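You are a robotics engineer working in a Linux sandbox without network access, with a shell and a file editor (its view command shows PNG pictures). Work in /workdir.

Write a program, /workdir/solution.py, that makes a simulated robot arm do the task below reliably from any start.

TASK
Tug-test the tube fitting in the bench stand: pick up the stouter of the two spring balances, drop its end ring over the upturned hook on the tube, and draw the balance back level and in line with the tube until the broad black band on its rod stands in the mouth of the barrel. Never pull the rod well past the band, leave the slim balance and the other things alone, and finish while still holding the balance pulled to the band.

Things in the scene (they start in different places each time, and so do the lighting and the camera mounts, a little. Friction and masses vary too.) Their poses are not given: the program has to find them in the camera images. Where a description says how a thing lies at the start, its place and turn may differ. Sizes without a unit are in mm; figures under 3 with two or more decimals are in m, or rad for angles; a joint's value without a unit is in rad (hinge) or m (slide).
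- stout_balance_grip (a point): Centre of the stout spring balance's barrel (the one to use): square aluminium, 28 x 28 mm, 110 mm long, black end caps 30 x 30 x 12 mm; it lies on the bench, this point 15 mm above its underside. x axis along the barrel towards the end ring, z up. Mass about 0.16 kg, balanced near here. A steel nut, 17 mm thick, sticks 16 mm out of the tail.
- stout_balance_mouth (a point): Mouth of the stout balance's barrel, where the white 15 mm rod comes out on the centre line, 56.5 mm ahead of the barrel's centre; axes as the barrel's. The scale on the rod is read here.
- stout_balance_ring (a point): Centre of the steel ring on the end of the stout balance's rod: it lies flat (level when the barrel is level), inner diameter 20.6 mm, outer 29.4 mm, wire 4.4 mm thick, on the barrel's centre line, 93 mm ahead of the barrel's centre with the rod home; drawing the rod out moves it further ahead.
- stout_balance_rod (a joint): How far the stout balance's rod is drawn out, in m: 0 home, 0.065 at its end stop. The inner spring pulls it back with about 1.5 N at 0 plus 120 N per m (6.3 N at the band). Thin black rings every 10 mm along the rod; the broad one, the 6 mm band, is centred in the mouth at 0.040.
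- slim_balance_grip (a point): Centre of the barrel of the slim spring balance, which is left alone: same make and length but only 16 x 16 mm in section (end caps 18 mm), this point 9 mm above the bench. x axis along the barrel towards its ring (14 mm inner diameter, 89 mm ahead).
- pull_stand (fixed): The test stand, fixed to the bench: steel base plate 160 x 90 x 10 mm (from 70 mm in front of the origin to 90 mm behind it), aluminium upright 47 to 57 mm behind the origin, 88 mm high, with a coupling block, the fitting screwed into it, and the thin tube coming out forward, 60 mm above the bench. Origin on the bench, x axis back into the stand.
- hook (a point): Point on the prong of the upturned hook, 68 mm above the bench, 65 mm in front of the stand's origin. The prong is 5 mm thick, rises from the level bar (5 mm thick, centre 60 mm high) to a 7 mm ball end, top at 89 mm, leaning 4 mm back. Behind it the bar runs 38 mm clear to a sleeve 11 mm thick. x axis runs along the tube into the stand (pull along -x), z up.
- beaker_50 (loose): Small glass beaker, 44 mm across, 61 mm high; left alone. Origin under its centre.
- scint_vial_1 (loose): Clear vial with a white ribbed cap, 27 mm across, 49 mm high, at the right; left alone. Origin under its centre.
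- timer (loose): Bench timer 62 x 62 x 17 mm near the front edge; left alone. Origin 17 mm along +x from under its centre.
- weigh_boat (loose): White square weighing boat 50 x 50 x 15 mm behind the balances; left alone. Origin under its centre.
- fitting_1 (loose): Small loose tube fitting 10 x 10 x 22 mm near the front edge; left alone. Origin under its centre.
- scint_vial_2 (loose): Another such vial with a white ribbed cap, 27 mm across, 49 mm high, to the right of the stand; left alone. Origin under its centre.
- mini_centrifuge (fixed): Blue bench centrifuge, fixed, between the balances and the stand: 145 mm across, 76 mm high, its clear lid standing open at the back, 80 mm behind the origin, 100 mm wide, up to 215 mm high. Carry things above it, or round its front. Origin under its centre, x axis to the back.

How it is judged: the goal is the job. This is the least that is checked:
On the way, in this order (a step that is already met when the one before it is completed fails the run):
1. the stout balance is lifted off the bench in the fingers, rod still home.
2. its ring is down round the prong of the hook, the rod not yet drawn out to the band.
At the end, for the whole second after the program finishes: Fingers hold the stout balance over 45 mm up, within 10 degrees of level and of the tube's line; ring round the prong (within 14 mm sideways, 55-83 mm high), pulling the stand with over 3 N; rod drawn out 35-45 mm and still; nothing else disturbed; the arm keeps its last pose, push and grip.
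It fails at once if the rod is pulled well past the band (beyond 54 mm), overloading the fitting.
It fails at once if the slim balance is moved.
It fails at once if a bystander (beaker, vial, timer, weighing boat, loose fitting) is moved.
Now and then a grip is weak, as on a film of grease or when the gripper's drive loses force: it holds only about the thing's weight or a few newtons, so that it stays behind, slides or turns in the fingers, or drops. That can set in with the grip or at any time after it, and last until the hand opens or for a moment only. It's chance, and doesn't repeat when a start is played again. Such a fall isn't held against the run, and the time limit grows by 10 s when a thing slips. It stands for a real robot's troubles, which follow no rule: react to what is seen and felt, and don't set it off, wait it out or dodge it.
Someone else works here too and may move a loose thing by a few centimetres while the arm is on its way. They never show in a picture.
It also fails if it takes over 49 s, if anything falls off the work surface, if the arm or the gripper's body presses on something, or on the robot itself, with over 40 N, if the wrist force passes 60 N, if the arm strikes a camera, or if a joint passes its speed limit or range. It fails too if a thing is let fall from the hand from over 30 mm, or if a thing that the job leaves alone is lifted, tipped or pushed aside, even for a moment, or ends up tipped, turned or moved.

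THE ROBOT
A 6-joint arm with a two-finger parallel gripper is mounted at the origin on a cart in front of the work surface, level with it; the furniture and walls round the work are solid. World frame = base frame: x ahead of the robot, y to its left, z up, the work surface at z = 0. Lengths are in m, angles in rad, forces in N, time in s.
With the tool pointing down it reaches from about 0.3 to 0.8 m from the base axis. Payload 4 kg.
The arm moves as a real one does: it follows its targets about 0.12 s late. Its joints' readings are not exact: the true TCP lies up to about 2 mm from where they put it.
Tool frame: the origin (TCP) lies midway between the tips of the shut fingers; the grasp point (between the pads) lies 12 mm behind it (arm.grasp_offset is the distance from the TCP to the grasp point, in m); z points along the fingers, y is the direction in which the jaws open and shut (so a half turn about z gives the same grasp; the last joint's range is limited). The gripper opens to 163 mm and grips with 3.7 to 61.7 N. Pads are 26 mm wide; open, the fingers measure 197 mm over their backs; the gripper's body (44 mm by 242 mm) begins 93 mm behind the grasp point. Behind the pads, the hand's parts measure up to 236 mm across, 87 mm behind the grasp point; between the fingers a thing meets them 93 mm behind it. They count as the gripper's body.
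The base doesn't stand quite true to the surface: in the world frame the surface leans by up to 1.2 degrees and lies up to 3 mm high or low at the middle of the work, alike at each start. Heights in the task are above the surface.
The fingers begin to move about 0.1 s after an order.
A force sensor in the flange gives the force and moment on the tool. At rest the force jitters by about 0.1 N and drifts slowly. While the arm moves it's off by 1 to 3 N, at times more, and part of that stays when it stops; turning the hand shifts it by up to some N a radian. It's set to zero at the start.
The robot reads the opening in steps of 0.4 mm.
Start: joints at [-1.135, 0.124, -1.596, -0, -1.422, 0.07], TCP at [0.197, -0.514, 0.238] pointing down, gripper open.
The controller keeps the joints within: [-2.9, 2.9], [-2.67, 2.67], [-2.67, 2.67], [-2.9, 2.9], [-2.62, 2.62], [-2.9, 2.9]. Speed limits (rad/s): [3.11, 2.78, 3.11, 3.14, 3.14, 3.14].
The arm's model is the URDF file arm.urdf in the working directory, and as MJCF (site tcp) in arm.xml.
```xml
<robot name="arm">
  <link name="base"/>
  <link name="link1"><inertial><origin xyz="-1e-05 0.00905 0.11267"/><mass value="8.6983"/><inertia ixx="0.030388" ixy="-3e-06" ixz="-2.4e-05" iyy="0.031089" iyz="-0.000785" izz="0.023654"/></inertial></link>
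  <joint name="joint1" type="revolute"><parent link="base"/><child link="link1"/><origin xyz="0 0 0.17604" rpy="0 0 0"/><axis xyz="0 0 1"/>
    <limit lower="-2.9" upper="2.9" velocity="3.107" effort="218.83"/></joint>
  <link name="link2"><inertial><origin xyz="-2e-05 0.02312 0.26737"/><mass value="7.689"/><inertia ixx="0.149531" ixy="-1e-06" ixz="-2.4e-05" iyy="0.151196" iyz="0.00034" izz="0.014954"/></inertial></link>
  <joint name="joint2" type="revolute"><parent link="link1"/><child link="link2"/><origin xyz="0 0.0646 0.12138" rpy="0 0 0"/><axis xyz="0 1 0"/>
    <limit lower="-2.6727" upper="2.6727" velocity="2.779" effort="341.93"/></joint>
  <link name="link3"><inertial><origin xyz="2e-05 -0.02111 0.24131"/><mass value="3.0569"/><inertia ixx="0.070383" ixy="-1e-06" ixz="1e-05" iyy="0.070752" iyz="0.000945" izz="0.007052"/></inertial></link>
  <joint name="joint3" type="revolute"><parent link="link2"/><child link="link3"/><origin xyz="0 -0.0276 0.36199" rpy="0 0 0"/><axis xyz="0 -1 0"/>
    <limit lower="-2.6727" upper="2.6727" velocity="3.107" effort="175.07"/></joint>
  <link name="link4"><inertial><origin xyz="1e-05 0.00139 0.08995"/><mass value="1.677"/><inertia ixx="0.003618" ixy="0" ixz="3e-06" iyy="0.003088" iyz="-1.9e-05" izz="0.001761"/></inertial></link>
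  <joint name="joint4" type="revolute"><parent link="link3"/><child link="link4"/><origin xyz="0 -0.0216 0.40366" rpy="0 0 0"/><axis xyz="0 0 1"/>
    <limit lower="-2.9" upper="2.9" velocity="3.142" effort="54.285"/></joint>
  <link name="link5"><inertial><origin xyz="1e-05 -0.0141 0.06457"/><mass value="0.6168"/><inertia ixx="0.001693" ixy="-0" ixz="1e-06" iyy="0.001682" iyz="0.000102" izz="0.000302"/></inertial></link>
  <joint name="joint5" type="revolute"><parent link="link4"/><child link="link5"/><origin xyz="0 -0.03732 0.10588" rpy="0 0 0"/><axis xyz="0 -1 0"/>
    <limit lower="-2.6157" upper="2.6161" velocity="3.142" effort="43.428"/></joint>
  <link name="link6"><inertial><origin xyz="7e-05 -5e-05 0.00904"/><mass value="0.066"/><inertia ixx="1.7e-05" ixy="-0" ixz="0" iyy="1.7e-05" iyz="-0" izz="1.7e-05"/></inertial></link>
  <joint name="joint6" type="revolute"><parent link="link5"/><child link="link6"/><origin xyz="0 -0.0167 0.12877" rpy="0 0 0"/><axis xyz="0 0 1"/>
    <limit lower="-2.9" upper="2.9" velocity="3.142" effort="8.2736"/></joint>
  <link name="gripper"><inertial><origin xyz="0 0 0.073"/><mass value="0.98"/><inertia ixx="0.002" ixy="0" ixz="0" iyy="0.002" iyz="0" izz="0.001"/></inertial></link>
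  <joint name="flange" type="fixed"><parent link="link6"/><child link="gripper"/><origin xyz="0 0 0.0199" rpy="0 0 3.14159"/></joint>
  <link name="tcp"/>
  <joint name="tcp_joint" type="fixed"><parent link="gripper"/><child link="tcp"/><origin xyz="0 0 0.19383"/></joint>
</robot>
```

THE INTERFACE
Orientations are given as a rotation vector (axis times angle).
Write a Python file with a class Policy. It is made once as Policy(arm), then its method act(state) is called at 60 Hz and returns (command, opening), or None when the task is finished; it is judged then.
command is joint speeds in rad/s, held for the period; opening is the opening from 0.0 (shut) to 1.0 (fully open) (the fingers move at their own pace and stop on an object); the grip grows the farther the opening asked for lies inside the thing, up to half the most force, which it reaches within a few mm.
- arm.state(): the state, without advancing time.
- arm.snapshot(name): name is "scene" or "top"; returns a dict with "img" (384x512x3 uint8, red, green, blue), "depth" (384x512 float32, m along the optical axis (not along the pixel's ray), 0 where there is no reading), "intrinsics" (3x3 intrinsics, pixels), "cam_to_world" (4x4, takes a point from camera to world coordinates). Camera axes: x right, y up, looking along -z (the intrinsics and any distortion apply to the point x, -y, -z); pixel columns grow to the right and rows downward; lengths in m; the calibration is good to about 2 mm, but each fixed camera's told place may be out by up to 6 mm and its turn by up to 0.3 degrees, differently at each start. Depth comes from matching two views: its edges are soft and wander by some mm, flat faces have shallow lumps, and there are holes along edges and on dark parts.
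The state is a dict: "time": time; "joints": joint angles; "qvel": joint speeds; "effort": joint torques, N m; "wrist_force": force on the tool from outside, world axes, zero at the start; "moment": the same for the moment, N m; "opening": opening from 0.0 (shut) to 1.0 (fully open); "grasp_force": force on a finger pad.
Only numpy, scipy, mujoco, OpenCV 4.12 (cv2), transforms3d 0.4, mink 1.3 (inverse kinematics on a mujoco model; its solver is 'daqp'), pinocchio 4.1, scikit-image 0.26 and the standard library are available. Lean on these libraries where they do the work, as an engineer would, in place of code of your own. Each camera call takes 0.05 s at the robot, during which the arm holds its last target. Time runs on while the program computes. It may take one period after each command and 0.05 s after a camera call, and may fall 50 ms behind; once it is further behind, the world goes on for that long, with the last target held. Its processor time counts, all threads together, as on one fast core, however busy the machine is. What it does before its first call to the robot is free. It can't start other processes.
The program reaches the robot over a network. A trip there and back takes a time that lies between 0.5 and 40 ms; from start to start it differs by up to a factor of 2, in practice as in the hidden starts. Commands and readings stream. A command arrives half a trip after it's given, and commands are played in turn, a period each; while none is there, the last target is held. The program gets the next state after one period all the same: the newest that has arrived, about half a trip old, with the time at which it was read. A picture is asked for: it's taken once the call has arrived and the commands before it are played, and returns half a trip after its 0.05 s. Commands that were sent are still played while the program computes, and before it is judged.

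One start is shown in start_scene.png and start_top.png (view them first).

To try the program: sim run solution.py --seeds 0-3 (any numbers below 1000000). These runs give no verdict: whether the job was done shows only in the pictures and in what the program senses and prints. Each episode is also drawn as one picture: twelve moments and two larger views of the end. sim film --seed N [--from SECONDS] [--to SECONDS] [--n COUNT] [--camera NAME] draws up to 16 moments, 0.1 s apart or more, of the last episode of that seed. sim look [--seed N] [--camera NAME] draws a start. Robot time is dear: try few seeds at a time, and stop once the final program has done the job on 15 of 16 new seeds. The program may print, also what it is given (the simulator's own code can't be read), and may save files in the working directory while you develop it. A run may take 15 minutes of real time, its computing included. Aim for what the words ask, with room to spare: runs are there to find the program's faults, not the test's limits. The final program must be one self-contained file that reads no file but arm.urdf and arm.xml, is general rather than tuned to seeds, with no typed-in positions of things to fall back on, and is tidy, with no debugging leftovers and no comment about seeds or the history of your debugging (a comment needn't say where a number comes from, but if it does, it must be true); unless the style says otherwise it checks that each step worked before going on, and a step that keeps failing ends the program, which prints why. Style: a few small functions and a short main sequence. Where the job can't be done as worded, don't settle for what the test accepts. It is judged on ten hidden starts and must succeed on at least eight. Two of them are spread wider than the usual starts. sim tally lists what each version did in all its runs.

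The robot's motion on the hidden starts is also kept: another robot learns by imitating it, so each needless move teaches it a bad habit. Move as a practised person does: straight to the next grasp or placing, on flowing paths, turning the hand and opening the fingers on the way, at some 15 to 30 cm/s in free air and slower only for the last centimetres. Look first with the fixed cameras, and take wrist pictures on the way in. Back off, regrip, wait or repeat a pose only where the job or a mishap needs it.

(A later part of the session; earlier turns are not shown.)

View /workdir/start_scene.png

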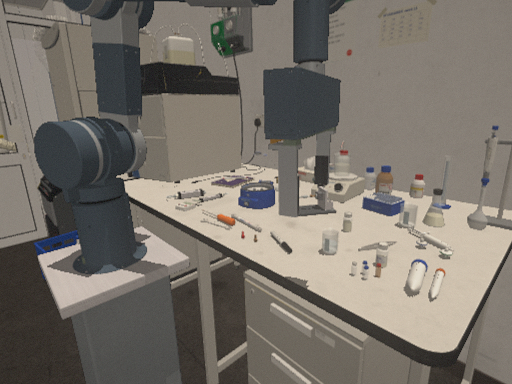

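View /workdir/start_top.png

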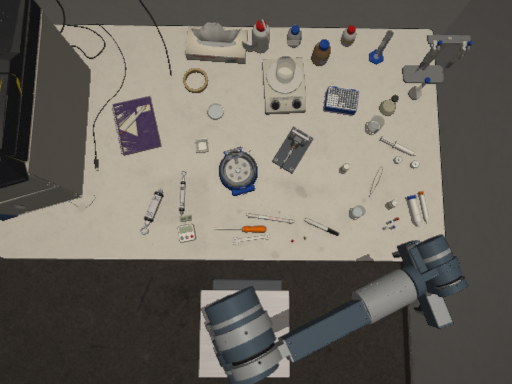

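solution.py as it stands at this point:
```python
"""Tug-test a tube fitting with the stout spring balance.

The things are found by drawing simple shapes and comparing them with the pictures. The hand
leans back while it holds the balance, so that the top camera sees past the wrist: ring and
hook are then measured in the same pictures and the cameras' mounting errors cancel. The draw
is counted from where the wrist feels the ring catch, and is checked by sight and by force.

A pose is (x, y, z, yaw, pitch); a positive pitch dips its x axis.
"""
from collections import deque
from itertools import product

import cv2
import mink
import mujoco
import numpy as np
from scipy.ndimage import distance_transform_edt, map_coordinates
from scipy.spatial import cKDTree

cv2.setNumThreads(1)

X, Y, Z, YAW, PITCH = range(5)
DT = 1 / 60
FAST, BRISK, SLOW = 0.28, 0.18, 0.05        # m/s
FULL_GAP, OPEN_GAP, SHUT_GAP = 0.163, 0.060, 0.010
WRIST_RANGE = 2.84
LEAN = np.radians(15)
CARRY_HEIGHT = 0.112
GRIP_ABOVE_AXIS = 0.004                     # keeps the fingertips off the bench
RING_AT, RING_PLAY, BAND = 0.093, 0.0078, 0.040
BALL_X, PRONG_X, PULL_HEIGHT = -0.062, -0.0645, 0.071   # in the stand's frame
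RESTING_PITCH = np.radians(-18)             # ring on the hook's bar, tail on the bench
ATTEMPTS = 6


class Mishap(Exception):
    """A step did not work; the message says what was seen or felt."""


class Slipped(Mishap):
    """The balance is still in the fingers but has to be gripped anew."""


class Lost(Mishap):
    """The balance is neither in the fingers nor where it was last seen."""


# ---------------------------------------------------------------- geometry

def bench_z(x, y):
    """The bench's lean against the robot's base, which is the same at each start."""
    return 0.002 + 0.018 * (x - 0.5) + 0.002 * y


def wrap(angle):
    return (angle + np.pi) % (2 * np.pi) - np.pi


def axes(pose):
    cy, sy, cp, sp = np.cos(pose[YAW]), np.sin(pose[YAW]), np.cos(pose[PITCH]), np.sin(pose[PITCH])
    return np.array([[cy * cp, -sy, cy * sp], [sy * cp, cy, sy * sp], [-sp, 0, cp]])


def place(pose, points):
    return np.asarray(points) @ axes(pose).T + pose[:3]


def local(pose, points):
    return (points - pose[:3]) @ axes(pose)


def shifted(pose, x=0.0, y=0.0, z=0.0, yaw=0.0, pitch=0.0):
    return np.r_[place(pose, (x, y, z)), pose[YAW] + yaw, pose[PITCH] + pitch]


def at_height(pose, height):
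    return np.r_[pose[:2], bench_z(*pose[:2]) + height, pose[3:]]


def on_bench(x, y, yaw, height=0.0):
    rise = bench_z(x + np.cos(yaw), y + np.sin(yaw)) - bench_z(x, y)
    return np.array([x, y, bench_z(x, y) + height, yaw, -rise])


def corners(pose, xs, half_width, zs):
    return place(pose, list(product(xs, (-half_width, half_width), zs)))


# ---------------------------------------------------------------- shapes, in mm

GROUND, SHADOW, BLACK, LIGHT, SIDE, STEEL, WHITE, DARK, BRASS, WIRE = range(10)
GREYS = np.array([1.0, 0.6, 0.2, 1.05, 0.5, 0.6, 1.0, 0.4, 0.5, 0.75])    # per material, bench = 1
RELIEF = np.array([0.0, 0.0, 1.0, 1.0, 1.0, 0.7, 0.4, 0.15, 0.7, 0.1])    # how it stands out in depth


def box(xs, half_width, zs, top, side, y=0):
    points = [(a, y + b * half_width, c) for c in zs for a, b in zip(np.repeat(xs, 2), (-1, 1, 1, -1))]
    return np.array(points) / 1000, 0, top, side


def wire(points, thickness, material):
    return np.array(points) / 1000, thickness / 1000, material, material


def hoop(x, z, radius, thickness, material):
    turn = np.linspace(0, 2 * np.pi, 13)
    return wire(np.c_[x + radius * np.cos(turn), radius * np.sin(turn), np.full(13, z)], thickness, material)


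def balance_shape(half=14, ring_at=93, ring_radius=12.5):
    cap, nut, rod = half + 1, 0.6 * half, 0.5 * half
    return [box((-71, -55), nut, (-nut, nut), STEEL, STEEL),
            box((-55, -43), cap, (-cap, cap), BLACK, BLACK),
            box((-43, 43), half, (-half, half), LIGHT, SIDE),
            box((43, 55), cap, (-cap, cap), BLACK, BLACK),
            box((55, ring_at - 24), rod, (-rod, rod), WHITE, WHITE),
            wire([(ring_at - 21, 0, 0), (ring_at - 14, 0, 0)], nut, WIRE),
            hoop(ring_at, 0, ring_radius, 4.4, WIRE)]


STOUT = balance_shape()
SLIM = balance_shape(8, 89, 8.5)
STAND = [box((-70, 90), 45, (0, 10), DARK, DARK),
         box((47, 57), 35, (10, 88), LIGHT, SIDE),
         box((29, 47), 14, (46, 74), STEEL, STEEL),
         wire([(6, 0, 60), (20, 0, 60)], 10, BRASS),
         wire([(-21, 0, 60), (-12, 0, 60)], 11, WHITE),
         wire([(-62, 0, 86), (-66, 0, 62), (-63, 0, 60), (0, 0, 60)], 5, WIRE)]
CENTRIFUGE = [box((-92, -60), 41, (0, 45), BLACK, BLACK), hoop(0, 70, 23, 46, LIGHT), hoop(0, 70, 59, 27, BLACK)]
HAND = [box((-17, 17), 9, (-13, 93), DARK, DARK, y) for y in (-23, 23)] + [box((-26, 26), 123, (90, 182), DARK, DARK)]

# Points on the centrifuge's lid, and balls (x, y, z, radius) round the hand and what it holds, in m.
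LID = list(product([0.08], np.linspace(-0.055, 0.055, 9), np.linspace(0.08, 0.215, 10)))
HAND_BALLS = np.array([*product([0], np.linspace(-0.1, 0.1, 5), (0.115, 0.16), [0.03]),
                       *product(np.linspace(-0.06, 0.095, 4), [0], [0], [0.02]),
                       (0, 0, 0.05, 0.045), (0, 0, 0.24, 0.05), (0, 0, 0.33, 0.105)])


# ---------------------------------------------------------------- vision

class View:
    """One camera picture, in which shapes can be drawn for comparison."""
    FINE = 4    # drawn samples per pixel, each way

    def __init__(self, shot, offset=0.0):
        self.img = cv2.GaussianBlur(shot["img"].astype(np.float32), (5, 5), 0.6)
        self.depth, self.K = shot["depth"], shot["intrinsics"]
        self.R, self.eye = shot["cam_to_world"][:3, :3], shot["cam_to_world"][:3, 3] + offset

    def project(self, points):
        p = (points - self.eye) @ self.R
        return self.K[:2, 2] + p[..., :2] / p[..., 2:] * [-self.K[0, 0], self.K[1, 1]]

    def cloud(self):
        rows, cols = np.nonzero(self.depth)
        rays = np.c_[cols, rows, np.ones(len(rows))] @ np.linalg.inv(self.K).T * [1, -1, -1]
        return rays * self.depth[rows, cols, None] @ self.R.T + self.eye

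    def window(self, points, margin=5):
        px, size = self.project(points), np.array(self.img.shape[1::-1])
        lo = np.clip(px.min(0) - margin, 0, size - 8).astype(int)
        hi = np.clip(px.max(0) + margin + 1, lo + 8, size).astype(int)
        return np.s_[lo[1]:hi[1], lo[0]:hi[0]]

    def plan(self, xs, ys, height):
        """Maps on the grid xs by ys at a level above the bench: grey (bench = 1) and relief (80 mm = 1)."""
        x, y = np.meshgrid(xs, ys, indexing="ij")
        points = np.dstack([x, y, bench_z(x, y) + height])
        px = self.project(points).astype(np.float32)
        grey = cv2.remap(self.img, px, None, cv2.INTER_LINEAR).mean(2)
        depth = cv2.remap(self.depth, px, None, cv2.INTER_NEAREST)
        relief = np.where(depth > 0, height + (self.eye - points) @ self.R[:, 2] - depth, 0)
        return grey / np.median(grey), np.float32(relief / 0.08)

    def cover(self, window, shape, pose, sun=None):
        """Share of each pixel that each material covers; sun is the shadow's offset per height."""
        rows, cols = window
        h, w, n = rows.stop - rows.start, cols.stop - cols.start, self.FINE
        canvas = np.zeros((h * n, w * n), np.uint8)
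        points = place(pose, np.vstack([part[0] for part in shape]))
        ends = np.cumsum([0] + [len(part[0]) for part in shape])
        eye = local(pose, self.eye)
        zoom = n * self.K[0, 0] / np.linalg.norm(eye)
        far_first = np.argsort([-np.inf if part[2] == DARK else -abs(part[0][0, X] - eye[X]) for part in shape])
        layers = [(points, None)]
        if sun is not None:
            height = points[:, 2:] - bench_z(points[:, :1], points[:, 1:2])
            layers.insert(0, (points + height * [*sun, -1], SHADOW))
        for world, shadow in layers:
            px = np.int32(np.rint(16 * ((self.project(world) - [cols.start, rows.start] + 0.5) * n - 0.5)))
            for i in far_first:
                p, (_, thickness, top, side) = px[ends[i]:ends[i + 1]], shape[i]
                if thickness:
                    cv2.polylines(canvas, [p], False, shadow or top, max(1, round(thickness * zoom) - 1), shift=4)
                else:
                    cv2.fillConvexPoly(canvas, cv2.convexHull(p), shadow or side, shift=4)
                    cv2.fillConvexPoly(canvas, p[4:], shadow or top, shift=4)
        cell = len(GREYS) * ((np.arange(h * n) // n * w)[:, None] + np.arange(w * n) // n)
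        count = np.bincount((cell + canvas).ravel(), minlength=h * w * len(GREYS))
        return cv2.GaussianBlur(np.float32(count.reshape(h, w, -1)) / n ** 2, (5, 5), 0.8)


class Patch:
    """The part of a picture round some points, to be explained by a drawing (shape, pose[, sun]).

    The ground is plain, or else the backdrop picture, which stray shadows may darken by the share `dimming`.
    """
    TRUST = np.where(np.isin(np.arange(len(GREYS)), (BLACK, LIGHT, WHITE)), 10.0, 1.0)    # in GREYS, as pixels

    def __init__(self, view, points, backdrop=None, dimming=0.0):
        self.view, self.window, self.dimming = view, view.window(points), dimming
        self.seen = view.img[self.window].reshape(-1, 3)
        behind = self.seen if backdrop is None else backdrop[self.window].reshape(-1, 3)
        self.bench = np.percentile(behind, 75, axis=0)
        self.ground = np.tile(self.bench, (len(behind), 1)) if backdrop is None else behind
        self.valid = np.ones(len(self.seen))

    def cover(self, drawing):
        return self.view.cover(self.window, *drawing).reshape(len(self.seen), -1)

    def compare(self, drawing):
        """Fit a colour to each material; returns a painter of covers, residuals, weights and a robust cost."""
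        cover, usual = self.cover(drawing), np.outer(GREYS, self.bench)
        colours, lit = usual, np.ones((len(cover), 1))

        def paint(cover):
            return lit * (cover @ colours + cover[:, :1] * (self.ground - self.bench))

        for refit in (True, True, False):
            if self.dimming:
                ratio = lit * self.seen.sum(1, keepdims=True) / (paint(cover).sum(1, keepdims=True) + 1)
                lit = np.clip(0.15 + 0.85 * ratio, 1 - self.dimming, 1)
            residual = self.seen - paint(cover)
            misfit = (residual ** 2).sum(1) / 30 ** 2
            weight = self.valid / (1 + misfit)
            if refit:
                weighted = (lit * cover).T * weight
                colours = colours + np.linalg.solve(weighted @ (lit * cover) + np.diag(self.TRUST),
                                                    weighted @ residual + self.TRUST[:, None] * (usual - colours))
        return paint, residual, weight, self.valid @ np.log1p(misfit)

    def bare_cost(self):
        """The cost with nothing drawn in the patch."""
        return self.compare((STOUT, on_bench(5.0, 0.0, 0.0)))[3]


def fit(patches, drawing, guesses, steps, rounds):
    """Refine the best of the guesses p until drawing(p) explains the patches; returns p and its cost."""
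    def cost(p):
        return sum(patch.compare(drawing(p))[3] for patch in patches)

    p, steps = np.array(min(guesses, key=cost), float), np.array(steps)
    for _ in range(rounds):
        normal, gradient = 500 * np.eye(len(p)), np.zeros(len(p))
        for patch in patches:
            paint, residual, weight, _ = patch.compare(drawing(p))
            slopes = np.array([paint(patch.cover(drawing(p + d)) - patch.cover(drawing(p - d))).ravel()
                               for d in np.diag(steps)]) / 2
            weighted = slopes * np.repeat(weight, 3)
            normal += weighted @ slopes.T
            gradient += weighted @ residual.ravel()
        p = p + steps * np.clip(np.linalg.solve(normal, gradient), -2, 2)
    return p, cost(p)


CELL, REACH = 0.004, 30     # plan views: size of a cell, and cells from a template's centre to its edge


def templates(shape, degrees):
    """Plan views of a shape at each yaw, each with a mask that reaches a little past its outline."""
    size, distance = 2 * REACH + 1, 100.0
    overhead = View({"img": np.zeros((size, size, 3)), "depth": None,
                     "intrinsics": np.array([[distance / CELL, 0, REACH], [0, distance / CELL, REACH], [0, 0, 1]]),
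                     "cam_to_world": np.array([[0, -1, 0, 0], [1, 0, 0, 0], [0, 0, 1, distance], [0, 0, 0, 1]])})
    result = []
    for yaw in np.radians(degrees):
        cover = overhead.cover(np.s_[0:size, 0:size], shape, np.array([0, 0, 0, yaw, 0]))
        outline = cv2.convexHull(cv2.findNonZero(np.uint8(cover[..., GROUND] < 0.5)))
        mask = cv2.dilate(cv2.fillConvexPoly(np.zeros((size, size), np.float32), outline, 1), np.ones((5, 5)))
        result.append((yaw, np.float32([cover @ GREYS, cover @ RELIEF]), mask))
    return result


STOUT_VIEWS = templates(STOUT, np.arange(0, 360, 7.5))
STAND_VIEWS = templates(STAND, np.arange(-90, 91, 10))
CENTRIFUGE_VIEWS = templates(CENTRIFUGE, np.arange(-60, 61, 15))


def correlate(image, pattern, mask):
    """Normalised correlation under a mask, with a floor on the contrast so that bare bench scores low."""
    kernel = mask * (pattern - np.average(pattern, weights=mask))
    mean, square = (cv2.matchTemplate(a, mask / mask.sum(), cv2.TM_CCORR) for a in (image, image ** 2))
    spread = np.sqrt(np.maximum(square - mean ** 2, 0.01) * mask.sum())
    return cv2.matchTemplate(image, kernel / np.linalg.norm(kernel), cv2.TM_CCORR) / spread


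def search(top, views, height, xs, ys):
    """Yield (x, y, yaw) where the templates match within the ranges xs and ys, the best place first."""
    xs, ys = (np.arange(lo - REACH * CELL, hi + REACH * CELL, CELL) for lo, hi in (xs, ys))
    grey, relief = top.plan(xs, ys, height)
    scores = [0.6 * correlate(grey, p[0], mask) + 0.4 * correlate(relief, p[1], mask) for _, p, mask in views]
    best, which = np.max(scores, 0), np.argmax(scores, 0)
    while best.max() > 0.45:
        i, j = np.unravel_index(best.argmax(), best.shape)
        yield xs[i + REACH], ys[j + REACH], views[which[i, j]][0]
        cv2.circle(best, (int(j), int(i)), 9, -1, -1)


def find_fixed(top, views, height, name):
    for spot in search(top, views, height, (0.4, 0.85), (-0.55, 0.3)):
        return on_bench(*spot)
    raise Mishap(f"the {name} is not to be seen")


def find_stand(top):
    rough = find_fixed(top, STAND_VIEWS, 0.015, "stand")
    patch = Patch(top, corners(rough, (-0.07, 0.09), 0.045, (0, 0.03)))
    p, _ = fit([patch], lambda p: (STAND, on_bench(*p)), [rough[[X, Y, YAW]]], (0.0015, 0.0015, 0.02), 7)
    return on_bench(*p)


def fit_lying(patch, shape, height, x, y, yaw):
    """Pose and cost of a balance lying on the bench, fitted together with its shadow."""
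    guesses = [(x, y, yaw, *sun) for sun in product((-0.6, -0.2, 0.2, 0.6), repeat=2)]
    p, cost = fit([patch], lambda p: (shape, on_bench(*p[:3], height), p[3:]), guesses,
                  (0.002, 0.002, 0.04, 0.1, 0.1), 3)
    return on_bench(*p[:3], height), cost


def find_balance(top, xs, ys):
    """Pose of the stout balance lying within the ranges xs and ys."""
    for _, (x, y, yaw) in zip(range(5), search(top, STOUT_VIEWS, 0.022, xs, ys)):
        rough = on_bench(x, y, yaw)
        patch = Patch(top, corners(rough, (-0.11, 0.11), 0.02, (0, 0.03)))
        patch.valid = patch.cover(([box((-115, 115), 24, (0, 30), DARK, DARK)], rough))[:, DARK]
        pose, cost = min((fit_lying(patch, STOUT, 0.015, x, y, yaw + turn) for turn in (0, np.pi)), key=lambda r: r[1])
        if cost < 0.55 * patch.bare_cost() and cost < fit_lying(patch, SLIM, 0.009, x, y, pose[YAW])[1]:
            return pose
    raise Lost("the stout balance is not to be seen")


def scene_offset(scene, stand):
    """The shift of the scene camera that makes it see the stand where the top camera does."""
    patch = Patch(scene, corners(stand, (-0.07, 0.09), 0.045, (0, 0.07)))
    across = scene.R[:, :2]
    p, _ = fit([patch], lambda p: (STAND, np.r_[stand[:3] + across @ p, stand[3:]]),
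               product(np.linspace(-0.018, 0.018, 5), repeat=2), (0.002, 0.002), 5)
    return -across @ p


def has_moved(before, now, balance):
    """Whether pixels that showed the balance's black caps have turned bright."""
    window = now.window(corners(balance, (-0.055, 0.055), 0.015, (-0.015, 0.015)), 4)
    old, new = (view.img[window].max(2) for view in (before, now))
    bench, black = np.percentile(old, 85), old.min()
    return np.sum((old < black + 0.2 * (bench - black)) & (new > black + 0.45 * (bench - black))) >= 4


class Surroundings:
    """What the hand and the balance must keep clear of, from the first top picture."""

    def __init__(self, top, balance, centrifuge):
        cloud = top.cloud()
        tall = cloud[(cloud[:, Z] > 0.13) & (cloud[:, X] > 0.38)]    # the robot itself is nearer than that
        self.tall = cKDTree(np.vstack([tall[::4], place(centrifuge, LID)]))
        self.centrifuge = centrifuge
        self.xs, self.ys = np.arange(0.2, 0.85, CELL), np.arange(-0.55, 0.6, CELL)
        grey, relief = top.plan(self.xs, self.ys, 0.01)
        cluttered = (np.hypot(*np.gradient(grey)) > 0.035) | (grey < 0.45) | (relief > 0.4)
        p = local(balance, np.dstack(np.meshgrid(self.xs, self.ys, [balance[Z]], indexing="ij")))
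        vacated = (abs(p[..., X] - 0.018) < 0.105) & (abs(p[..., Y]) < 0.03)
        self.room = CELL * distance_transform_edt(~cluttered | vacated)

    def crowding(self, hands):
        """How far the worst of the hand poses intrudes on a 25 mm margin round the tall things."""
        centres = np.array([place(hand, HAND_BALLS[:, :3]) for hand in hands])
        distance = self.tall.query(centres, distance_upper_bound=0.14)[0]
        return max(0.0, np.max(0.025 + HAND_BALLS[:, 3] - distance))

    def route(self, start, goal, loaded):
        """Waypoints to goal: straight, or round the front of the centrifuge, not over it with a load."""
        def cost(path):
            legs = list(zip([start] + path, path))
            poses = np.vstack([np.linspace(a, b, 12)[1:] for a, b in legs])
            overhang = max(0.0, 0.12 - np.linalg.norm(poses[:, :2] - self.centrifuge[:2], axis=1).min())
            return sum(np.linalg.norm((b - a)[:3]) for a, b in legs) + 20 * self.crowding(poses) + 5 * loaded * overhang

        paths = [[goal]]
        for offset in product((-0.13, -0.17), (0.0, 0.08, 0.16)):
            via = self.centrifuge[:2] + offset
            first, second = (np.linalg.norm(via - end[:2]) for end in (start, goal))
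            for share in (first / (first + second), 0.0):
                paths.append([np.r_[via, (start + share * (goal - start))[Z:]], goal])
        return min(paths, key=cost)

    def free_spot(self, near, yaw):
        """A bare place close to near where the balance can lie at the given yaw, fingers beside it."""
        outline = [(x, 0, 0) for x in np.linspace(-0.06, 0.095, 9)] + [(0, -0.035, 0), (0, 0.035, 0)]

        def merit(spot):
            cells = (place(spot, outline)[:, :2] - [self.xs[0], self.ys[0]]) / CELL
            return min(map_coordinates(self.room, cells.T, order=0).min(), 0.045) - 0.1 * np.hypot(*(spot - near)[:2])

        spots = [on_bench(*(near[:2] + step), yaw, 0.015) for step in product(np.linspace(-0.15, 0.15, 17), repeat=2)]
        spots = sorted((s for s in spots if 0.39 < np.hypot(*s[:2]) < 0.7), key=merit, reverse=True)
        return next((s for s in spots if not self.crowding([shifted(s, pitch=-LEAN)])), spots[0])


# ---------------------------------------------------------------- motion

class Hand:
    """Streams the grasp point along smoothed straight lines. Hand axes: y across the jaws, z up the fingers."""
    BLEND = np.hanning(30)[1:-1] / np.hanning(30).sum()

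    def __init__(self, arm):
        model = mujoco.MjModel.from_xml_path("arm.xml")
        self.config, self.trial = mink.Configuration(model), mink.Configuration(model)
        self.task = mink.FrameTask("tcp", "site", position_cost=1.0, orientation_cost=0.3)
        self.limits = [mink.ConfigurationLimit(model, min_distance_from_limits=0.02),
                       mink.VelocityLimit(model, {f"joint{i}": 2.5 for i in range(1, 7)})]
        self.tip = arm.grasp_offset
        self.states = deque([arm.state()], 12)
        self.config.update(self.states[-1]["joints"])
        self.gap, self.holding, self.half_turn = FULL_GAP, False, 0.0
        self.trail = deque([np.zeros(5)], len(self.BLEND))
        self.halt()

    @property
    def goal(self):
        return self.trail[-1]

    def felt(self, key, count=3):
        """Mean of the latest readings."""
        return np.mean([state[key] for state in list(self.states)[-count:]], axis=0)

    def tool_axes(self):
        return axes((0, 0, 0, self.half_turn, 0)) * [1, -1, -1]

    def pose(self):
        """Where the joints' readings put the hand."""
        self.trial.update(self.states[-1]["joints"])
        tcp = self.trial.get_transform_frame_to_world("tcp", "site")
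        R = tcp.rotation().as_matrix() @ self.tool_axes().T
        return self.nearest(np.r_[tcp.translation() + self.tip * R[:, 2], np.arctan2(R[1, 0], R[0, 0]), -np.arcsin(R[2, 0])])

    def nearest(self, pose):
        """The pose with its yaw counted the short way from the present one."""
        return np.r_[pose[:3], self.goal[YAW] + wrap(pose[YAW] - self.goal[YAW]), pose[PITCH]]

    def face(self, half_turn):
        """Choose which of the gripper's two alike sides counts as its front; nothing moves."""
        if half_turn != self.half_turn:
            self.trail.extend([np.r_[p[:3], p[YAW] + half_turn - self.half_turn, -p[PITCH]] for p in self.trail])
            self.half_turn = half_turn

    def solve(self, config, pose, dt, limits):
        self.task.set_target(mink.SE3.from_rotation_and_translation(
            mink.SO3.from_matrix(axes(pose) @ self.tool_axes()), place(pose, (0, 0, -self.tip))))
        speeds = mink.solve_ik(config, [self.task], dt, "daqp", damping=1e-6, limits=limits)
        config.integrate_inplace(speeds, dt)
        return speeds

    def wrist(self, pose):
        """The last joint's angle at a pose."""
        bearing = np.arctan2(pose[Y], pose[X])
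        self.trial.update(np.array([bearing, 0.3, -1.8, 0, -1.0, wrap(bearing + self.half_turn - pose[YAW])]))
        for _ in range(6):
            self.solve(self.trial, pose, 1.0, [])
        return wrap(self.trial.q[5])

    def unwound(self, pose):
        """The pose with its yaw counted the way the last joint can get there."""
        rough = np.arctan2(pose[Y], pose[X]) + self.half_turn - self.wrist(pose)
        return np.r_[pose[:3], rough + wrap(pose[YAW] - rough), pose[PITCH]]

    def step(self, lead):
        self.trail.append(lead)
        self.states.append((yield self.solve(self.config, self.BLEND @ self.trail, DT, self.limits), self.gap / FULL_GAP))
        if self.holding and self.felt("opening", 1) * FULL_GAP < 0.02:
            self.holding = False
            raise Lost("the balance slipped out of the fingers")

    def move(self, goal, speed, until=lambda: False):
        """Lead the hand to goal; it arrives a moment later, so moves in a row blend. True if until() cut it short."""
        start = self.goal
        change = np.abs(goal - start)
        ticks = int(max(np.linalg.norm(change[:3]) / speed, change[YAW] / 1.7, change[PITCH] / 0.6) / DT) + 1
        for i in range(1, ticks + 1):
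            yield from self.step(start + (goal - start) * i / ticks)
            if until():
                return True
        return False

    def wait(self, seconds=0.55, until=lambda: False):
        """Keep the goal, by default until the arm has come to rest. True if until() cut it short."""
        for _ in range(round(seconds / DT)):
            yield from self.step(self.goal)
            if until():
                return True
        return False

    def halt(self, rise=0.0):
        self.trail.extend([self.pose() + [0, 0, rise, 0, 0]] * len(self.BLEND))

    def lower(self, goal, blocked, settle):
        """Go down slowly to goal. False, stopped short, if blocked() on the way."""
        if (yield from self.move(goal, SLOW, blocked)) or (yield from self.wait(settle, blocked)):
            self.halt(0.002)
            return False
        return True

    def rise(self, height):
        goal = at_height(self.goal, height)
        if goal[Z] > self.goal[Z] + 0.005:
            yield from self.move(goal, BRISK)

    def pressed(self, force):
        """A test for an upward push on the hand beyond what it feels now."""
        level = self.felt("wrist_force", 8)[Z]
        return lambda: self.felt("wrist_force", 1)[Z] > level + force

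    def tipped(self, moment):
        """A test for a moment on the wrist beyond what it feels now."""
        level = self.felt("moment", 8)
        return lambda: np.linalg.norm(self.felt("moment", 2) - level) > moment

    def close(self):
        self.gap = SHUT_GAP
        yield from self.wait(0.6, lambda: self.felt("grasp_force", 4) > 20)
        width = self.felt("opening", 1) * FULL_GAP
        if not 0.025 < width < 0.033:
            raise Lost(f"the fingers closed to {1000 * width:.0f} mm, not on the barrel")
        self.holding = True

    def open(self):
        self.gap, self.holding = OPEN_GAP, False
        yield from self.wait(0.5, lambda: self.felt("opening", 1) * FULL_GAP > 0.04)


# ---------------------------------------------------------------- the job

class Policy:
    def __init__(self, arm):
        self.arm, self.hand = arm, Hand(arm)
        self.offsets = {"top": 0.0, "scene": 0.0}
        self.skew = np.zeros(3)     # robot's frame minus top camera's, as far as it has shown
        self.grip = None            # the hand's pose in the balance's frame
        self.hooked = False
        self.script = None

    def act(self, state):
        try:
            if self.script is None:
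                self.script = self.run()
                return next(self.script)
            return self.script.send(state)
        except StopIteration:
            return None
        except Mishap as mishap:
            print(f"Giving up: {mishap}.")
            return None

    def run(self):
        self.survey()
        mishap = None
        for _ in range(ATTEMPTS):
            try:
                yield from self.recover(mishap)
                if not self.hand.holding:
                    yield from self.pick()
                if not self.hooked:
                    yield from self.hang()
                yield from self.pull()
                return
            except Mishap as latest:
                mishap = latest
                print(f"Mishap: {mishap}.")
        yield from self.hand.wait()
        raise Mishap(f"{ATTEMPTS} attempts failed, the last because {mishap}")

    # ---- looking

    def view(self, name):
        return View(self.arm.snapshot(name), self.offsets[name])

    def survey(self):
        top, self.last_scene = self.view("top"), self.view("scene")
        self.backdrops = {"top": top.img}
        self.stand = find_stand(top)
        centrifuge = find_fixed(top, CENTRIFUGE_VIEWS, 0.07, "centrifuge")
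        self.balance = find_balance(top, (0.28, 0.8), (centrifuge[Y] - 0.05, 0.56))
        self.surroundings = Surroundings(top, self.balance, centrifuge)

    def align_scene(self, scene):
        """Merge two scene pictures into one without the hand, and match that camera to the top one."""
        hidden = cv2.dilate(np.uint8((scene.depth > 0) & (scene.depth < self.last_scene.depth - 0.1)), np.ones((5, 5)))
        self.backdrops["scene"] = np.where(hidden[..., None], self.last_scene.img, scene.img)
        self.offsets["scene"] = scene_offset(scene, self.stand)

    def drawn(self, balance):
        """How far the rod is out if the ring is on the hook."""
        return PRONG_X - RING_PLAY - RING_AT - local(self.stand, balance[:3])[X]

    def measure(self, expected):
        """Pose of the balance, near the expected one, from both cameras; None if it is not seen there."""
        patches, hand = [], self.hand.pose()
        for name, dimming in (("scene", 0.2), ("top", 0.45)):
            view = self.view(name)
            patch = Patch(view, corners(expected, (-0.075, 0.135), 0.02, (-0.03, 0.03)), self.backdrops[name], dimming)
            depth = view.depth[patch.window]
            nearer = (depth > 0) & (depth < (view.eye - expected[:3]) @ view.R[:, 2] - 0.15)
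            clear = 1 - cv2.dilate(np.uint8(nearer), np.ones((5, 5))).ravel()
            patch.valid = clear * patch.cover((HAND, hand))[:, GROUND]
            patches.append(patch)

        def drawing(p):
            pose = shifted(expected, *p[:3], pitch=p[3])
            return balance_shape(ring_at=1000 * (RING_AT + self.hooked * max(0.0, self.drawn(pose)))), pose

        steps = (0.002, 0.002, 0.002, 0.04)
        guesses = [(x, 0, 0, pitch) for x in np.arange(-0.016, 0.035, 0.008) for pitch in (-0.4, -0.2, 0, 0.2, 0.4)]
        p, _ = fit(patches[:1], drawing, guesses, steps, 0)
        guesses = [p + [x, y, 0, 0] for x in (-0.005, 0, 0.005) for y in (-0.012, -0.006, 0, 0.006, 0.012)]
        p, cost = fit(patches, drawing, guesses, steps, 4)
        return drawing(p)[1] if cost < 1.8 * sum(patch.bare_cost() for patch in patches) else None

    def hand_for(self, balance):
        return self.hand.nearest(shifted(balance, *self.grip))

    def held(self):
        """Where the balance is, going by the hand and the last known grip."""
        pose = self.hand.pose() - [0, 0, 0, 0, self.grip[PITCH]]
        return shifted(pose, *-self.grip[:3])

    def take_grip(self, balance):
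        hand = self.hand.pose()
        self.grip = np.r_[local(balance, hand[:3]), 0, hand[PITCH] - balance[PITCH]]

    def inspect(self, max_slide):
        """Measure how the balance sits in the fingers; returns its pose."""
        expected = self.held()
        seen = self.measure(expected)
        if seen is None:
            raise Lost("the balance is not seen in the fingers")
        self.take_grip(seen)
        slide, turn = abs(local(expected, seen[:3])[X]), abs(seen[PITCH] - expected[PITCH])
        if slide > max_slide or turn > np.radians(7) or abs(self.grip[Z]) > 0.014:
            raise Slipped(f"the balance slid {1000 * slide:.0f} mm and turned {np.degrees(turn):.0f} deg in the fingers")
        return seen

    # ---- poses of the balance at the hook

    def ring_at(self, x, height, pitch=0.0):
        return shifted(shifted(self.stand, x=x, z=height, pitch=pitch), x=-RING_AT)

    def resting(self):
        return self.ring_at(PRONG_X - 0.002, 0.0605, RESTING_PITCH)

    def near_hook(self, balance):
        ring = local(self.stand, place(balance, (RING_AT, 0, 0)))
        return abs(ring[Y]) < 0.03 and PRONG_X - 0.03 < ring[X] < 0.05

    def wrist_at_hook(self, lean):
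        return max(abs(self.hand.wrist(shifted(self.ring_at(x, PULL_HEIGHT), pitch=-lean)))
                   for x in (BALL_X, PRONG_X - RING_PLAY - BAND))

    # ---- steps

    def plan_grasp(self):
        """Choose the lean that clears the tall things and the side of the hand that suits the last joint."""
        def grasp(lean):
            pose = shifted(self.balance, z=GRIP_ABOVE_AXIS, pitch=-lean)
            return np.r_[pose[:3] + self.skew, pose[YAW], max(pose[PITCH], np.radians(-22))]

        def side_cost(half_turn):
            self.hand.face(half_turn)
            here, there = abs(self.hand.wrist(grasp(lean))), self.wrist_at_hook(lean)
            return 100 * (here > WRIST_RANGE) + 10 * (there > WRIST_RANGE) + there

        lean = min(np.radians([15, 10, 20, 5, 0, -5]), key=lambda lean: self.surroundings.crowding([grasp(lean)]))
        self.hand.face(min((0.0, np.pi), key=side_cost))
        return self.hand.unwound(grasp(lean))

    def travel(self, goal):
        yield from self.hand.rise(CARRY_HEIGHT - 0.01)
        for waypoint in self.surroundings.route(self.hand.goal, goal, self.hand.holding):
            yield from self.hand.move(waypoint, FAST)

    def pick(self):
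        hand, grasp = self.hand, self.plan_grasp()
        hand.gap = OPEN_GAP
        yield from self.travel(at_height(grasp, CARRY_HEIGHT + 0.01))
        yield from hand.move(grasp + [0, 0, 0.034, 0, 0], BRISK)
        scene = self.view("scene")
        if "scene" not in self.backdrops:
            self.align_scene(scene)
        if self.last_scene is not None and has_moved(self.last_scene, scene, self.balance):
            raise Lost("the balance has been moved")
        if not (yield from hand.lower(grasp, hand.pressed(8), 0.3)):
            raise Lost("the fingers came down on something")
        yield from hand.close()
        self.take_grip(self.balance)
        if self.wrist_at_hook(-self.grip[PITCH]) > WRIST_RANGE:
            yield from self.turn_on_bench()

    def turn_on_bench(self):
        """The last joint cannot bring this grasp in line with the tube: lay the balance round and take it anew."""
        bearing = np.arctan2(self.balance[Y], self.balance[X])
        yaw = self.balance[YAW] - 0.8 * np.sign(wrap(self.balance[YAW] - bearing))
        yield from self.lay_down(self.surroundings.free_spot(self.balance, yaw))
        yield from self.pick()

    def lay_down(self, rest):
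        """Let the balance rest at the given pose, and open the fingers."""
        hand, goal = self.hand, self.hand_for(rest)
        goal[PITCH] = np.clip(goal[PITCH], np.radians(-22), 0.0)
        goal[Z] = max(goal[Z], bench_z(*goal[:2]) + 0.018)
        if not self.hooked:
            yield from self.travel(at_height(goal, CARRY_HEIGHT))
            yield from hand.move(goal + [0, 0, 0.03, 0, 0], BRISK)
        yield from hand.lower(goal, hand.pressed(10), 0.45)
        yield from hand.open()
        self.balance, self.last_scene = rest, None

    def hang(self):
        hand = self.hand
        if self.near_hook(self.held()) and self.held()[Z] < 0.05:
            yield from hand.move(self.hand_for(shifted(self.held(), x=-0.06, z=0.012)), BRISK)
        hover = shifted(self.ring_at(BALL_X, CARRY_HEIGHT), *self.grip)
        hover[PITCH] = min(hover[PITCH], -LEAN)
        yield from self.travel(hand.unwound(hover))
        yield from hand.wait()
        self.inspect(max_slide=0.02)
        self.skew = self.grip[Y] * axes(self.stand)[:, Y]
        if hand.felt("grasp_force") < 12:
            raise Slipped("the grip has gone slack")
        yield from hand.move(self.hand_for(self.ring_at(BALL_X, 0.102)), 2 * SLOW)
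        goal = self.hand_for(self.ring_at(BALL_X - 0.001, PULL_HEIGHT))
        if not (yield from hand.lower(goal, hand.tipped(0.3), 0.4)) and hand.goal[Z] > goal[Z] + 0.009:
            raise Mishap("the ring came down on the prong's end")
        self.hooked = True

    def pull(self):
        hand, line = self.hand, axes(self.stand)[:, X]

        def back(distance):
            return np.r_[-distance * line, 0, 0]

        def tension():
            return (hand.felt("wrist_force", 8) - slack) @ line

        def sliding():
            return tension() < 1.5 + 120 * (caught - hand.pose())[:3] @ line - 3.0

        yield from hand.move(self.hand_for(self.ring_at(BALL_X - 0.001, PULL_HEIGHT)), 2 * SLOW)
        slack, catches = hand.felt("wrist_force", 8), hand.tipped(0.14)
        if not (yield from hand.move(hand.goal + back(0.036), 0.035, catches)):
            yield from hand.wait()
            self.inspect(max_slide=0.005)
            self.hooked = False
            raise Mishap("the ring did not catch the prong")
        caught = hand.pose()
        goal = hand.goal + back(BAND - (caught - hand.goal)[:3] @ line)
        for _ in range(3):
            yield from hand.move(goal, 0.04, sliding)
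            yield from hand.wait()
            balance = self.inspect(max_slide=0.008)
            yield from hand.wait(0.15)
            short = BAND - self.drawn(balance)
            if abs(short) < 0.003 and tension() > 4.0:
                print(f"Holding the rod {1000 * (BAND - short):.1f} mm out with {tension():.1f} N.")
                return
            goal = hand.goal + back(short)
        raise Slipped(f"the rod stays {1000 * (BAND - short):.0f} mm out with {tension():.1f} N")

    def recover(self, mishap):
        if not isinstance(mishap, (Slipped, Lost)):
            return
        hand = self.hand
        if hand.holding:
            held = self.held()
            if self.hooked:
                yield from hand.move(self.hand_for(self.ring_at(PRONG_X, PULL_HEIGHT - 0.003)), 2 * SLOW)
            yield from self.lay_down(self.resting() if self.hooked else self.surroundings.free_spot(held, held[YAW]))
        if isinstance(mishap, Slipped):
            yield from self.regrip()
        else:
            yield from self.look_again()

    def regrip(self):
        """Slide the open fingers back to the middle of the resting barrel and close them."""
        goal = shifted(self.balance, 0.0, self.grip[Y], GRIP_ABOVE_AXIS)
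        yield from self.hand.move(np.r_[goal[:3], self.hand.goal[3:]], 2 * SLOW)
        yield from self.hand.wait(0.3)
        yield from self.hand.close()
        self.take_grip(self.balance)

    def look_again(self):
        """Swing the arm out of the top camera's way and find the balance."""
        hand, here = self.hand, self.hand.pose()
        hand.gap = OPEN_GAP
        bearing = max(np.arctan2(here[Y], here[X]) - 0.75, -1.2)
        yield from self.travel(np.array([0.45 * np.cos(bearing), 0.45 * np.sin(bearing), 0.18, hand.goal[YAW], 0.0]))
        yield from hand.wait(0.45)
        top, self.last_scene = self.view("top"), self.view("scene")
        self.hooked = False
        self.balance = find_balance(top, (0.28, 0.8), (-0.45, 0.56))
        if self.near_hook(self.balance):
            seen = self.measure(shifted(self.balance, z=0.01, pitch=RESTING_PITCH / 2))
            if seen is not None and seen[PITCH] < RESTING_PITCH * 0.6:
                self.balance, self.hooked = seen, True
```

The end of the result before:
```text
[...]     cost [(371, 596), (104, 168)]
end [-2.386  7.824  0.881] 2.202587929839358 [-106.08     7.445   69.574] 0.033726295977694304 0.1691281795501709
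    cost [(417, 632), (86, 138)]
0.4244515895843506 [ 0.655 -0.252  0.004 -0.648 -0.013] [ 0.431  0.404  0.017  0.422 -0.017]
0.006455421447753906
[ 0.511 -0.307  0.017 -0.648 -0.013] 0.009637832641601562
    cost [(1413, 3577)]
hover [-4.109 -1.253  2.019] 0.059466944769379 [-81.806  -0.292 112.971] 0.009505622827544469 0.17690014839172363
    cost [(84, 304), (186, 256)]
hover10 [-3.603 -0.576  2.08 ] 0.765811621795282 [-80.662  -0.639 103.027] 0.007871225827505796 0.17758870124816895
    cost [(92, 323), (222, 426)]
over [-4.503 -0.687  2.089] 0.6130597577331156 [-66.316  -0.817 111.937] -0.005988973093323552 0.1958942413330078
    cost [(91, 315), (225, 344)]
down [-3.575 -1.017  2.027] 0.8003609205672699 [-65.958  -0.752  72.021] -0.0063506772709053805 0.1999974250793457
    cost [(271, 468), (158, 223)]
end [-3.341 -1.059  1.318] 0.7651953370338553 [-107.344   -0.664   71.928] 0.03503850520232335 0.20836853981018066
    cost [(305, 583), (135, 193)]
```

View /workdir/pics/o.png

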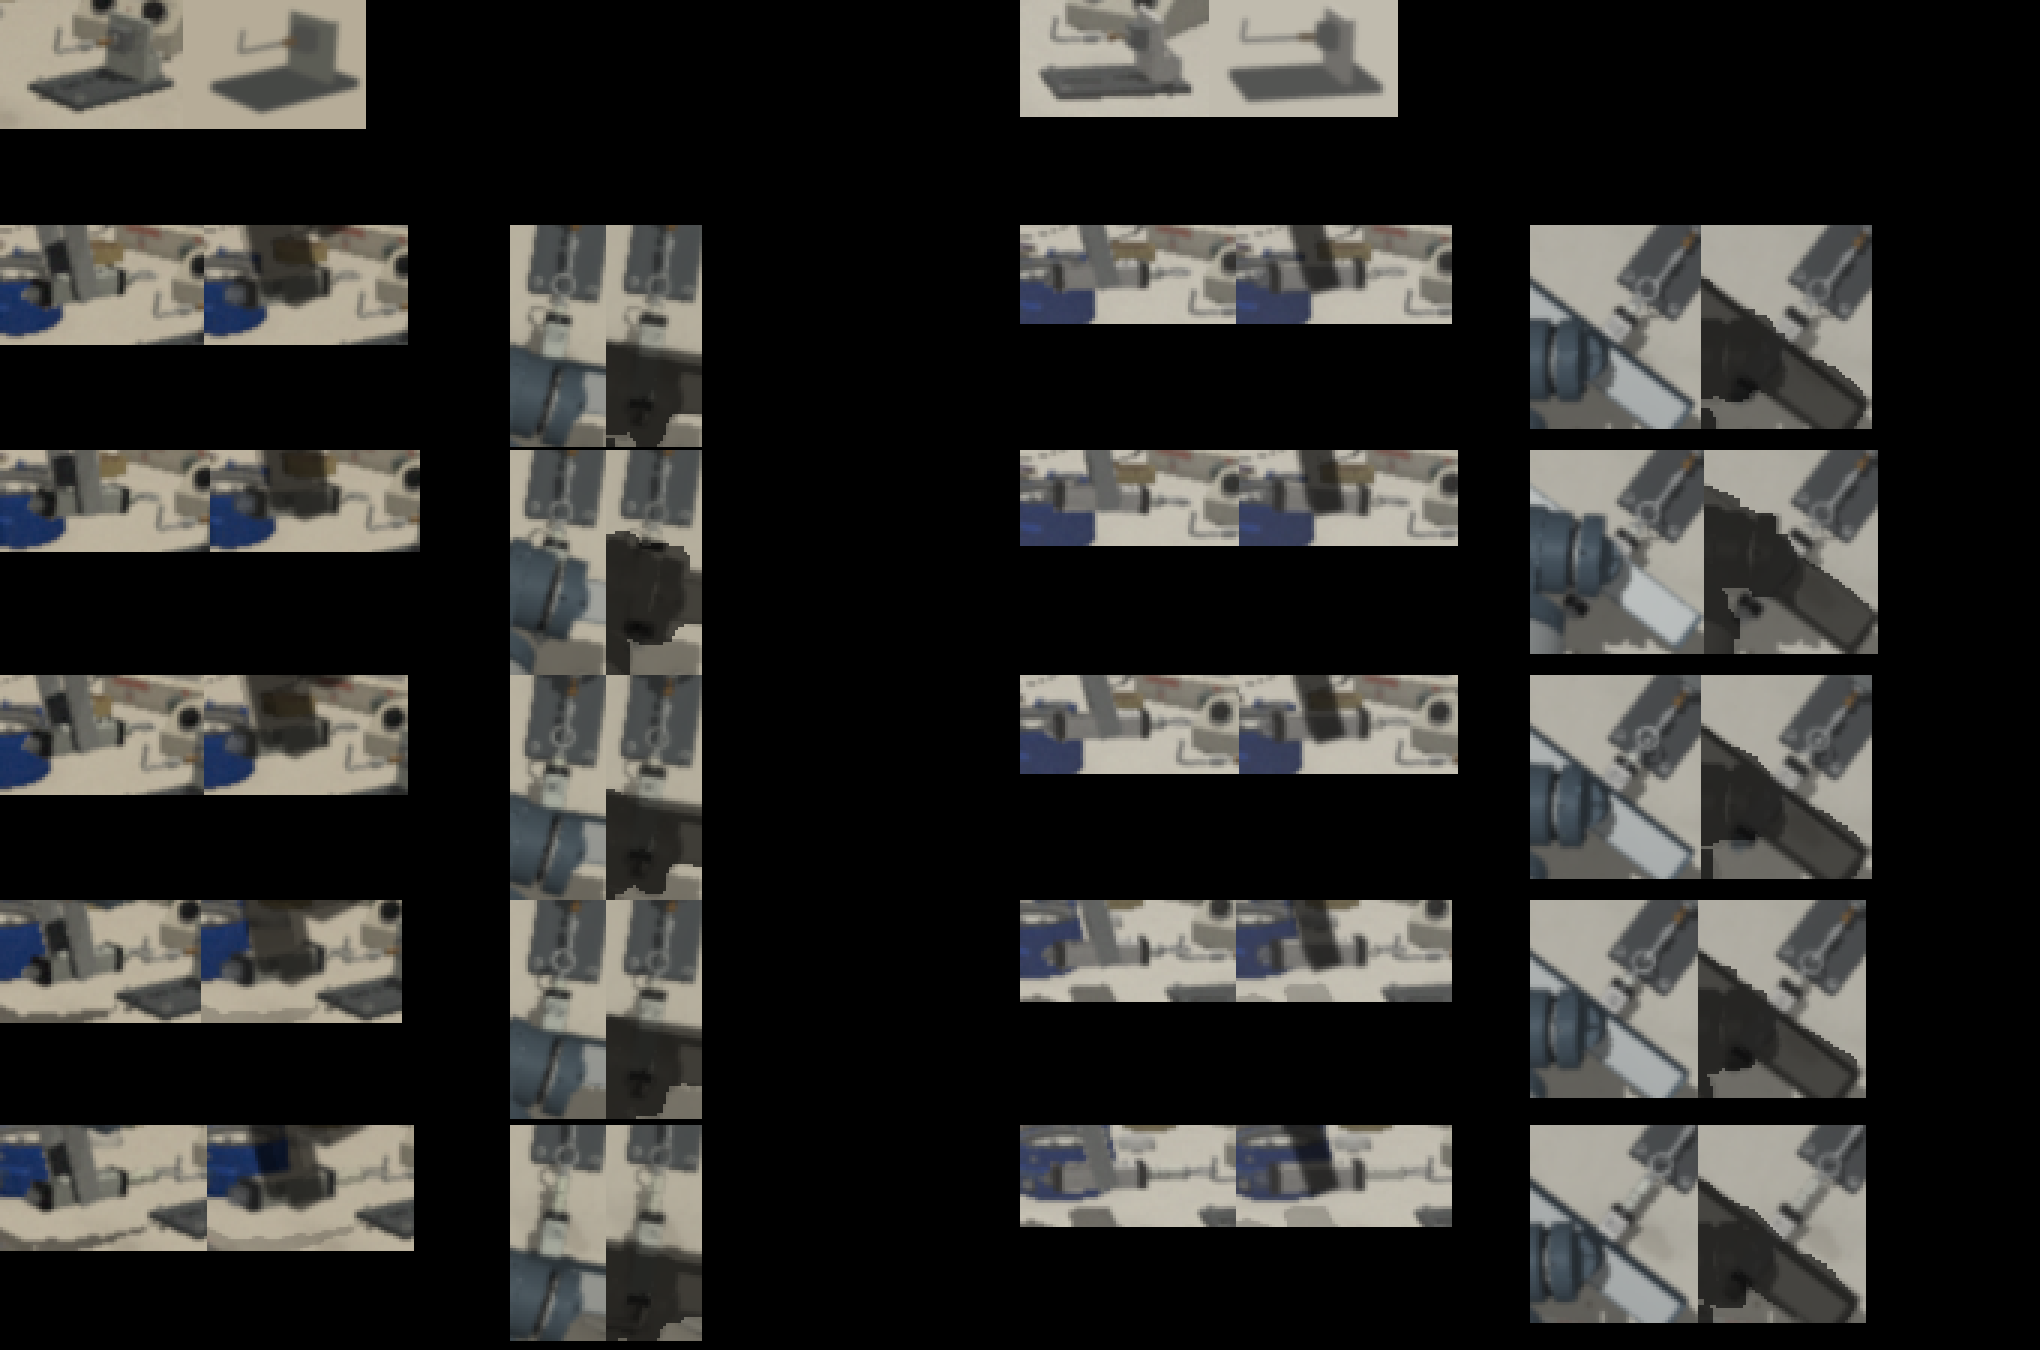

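```bash
cd /workdir; sed -i 's/if cost < 1.8 \* sum(patch.bare_cost() for patch in patches) else/if cost < sum(patch.bare_cost() for patch in patches) - 80 else/' solution.py; cat solution.py rec.py > dev.py; sim run dev.py --seeds 2-5
```

```text
seed 2: ran (18.45 s, 0.82 s of it while the program computed)
  peaks (forces smoothed over 0.04 s; joint_speed as a share of its limit): {'wrist_N': 6.96, 'joint_speed': 0.34}; upsets: ['stout_balance was moved 19 mm at 3.7 s']
  printed:
      t=0.0 id 727961 bal [ 0.514  0.412  0.018  5.098 -0.005] stand [ 0.57  -0.195  0.003 -0.606 -0.014] lean -10 half 0.0 wrist 2.08 crowd 0.0
    Mishap: the balance has been moved.
      t=6.7 id 727961 bal [ 0.531  0.402  0.018  5.098 -0.005] stand [ 0.57  -0.195  0.003 -0.606 -0.014] lean -10 half 0.0 wrist 2.05 crowd 0.0
      t=13.4 measure (array([1.8, 4. , 0.3]), 'pitch', -0.5, 'ring', array([-59.3,   6. , 123.9]), 'drawn', -13.4)
      t=16.8 measure (array([ 0.3, -0.1,  1.5]), 'pitch', 0.6, 'ring', array([-113.9,    0.4,   72.5]), 'drawn', 41.6)
    Holding the rod 41.6 mm out with 6.8 N.
seed 3: ran (18.17 s, 0.84 s of it while the program computed)
  peaks (forces smoothed over 0.04 s; joint_speed as a share of its limit): {'wrist_N': 7.41, 'joint_speed': 0.39}; upsets: ['stout_balance was moved 25 mm at 3.2 s']
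  printed:
      t=0.0 id 727998 bal [ 0.416  0.386  0.016  5.488 -0.011] stand [ 0.578 -0.223  0.003 -0.36  -0.016] lean -16 half 0.0 wrist 1.94 crowd 0.0
    Mishap: the balance has been moved.
      t=6.4 id 727998 bal [ 0.403  0.408  0.016  5.49  -0.011] stand [ 0.578 -0.223  0.003 -0.36  -0.016] lean -16 half 0.0 wrist 1.97 crowd 0.0
      t=13.1 measure (array([ 6.4, -6.7,  0. ]), 'pitch', 0.8, 'ring', array([-56.1,  -5.2, 112.5]), 'drawn', -16.2)
      t=16.5 measure (array([ 0.2, -1.2, -0.3]), 'pitch', -1.0, 'ring', array([-114.8,   -1. ,   73.1]), 'drawn', 42.5)
    Holding the rod 42.5 mm out with 6.5 N.
seed 4: ran (15.52 s, 0.82 s of it while the program computed)
  peaks (forces smoothed over 0.04 s; joint_speed as a share of its limit): {'wrist_N': 24.95, 'joint_speed': 0.28}
  printed:
      t=0.0 id 727997 bal [ 0.49   0.278  0.017  6.186 -0.018] stand [ 0.693 -0.17   0.005 -0.612 -0.014] lean -16 half 0.0 wrist 1.01 crowd 0.0
      t=7.8 measure (array([15.3, -6.1,  0.2]), 'pitch', 0.3, 'ring', array([-47.8,  -5.4, 112.5]), 'drawn', -24.5)
    Mishap: the ring came down on the prong's end.
      t=9.6 measure (array([ 0.7,  5.1, -0.6]), 'pitch', -0.5, 'ring', array([-60.4,   5.9, 114.5]), 'drawn', -11.9)
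      t=12.8 measure (array([-0.5, -4.8, -0.2]), 'pitch', 1.1, 'ring', array([-108. ,   -6.3,   71.2]), 'drawn', 35.7)
      t=13.8 measure (array([ 0.5,  0.7, -0.1]), 'pitch', 0.1, 'ring', array([-112. ,   -5.5,   70.8]), 'drawn', 39.6)
    Holding the rod 39.6 mm out with 19.9 N.
seed 5: ran (11.87 s, 0.49 s of it while the program computed)
  peaks (forces smoothed over 0.04 s; joint_speed as a share of its limit): {'wrist_N': 6.68, 'joint_speed': 0.58}
  printed:
      t=0.0 id 727895 bal [ 0.437  0.138  0.016  7.899 -0.001] stand [ 0.632 -0.209  0.004 -0.508 -0.015] lean -15 half 0.0 wrist -1.62 crowd 0.0
      t=6.9 measure (array([ 0.1, -1.2,  1. ]), 'pitch', 0.8, 'ring', array([-63.4,   1.5, 112.2]), 'drawn', -8.9)
      t=10.2 measure (array([ 0.9,  0.3, -1.4]), 'pitch', 0.1, 'ring', array([-110.8,    0.6,   70.5]), 'drawn', 38.5)
    Holding the rod 38.5 mm out with 7.4 N.
seed 2 drawn, picture: /workdir/pics/film_22_2.png
seed 3 drawn, picture: /workdir/pics/film_22_3.png
seed 4 drawn, picture: /workdir/pics/film_22_4.png
seed 5 drawn, picture: /workdir/pics/film_22_5.png
4 run
```

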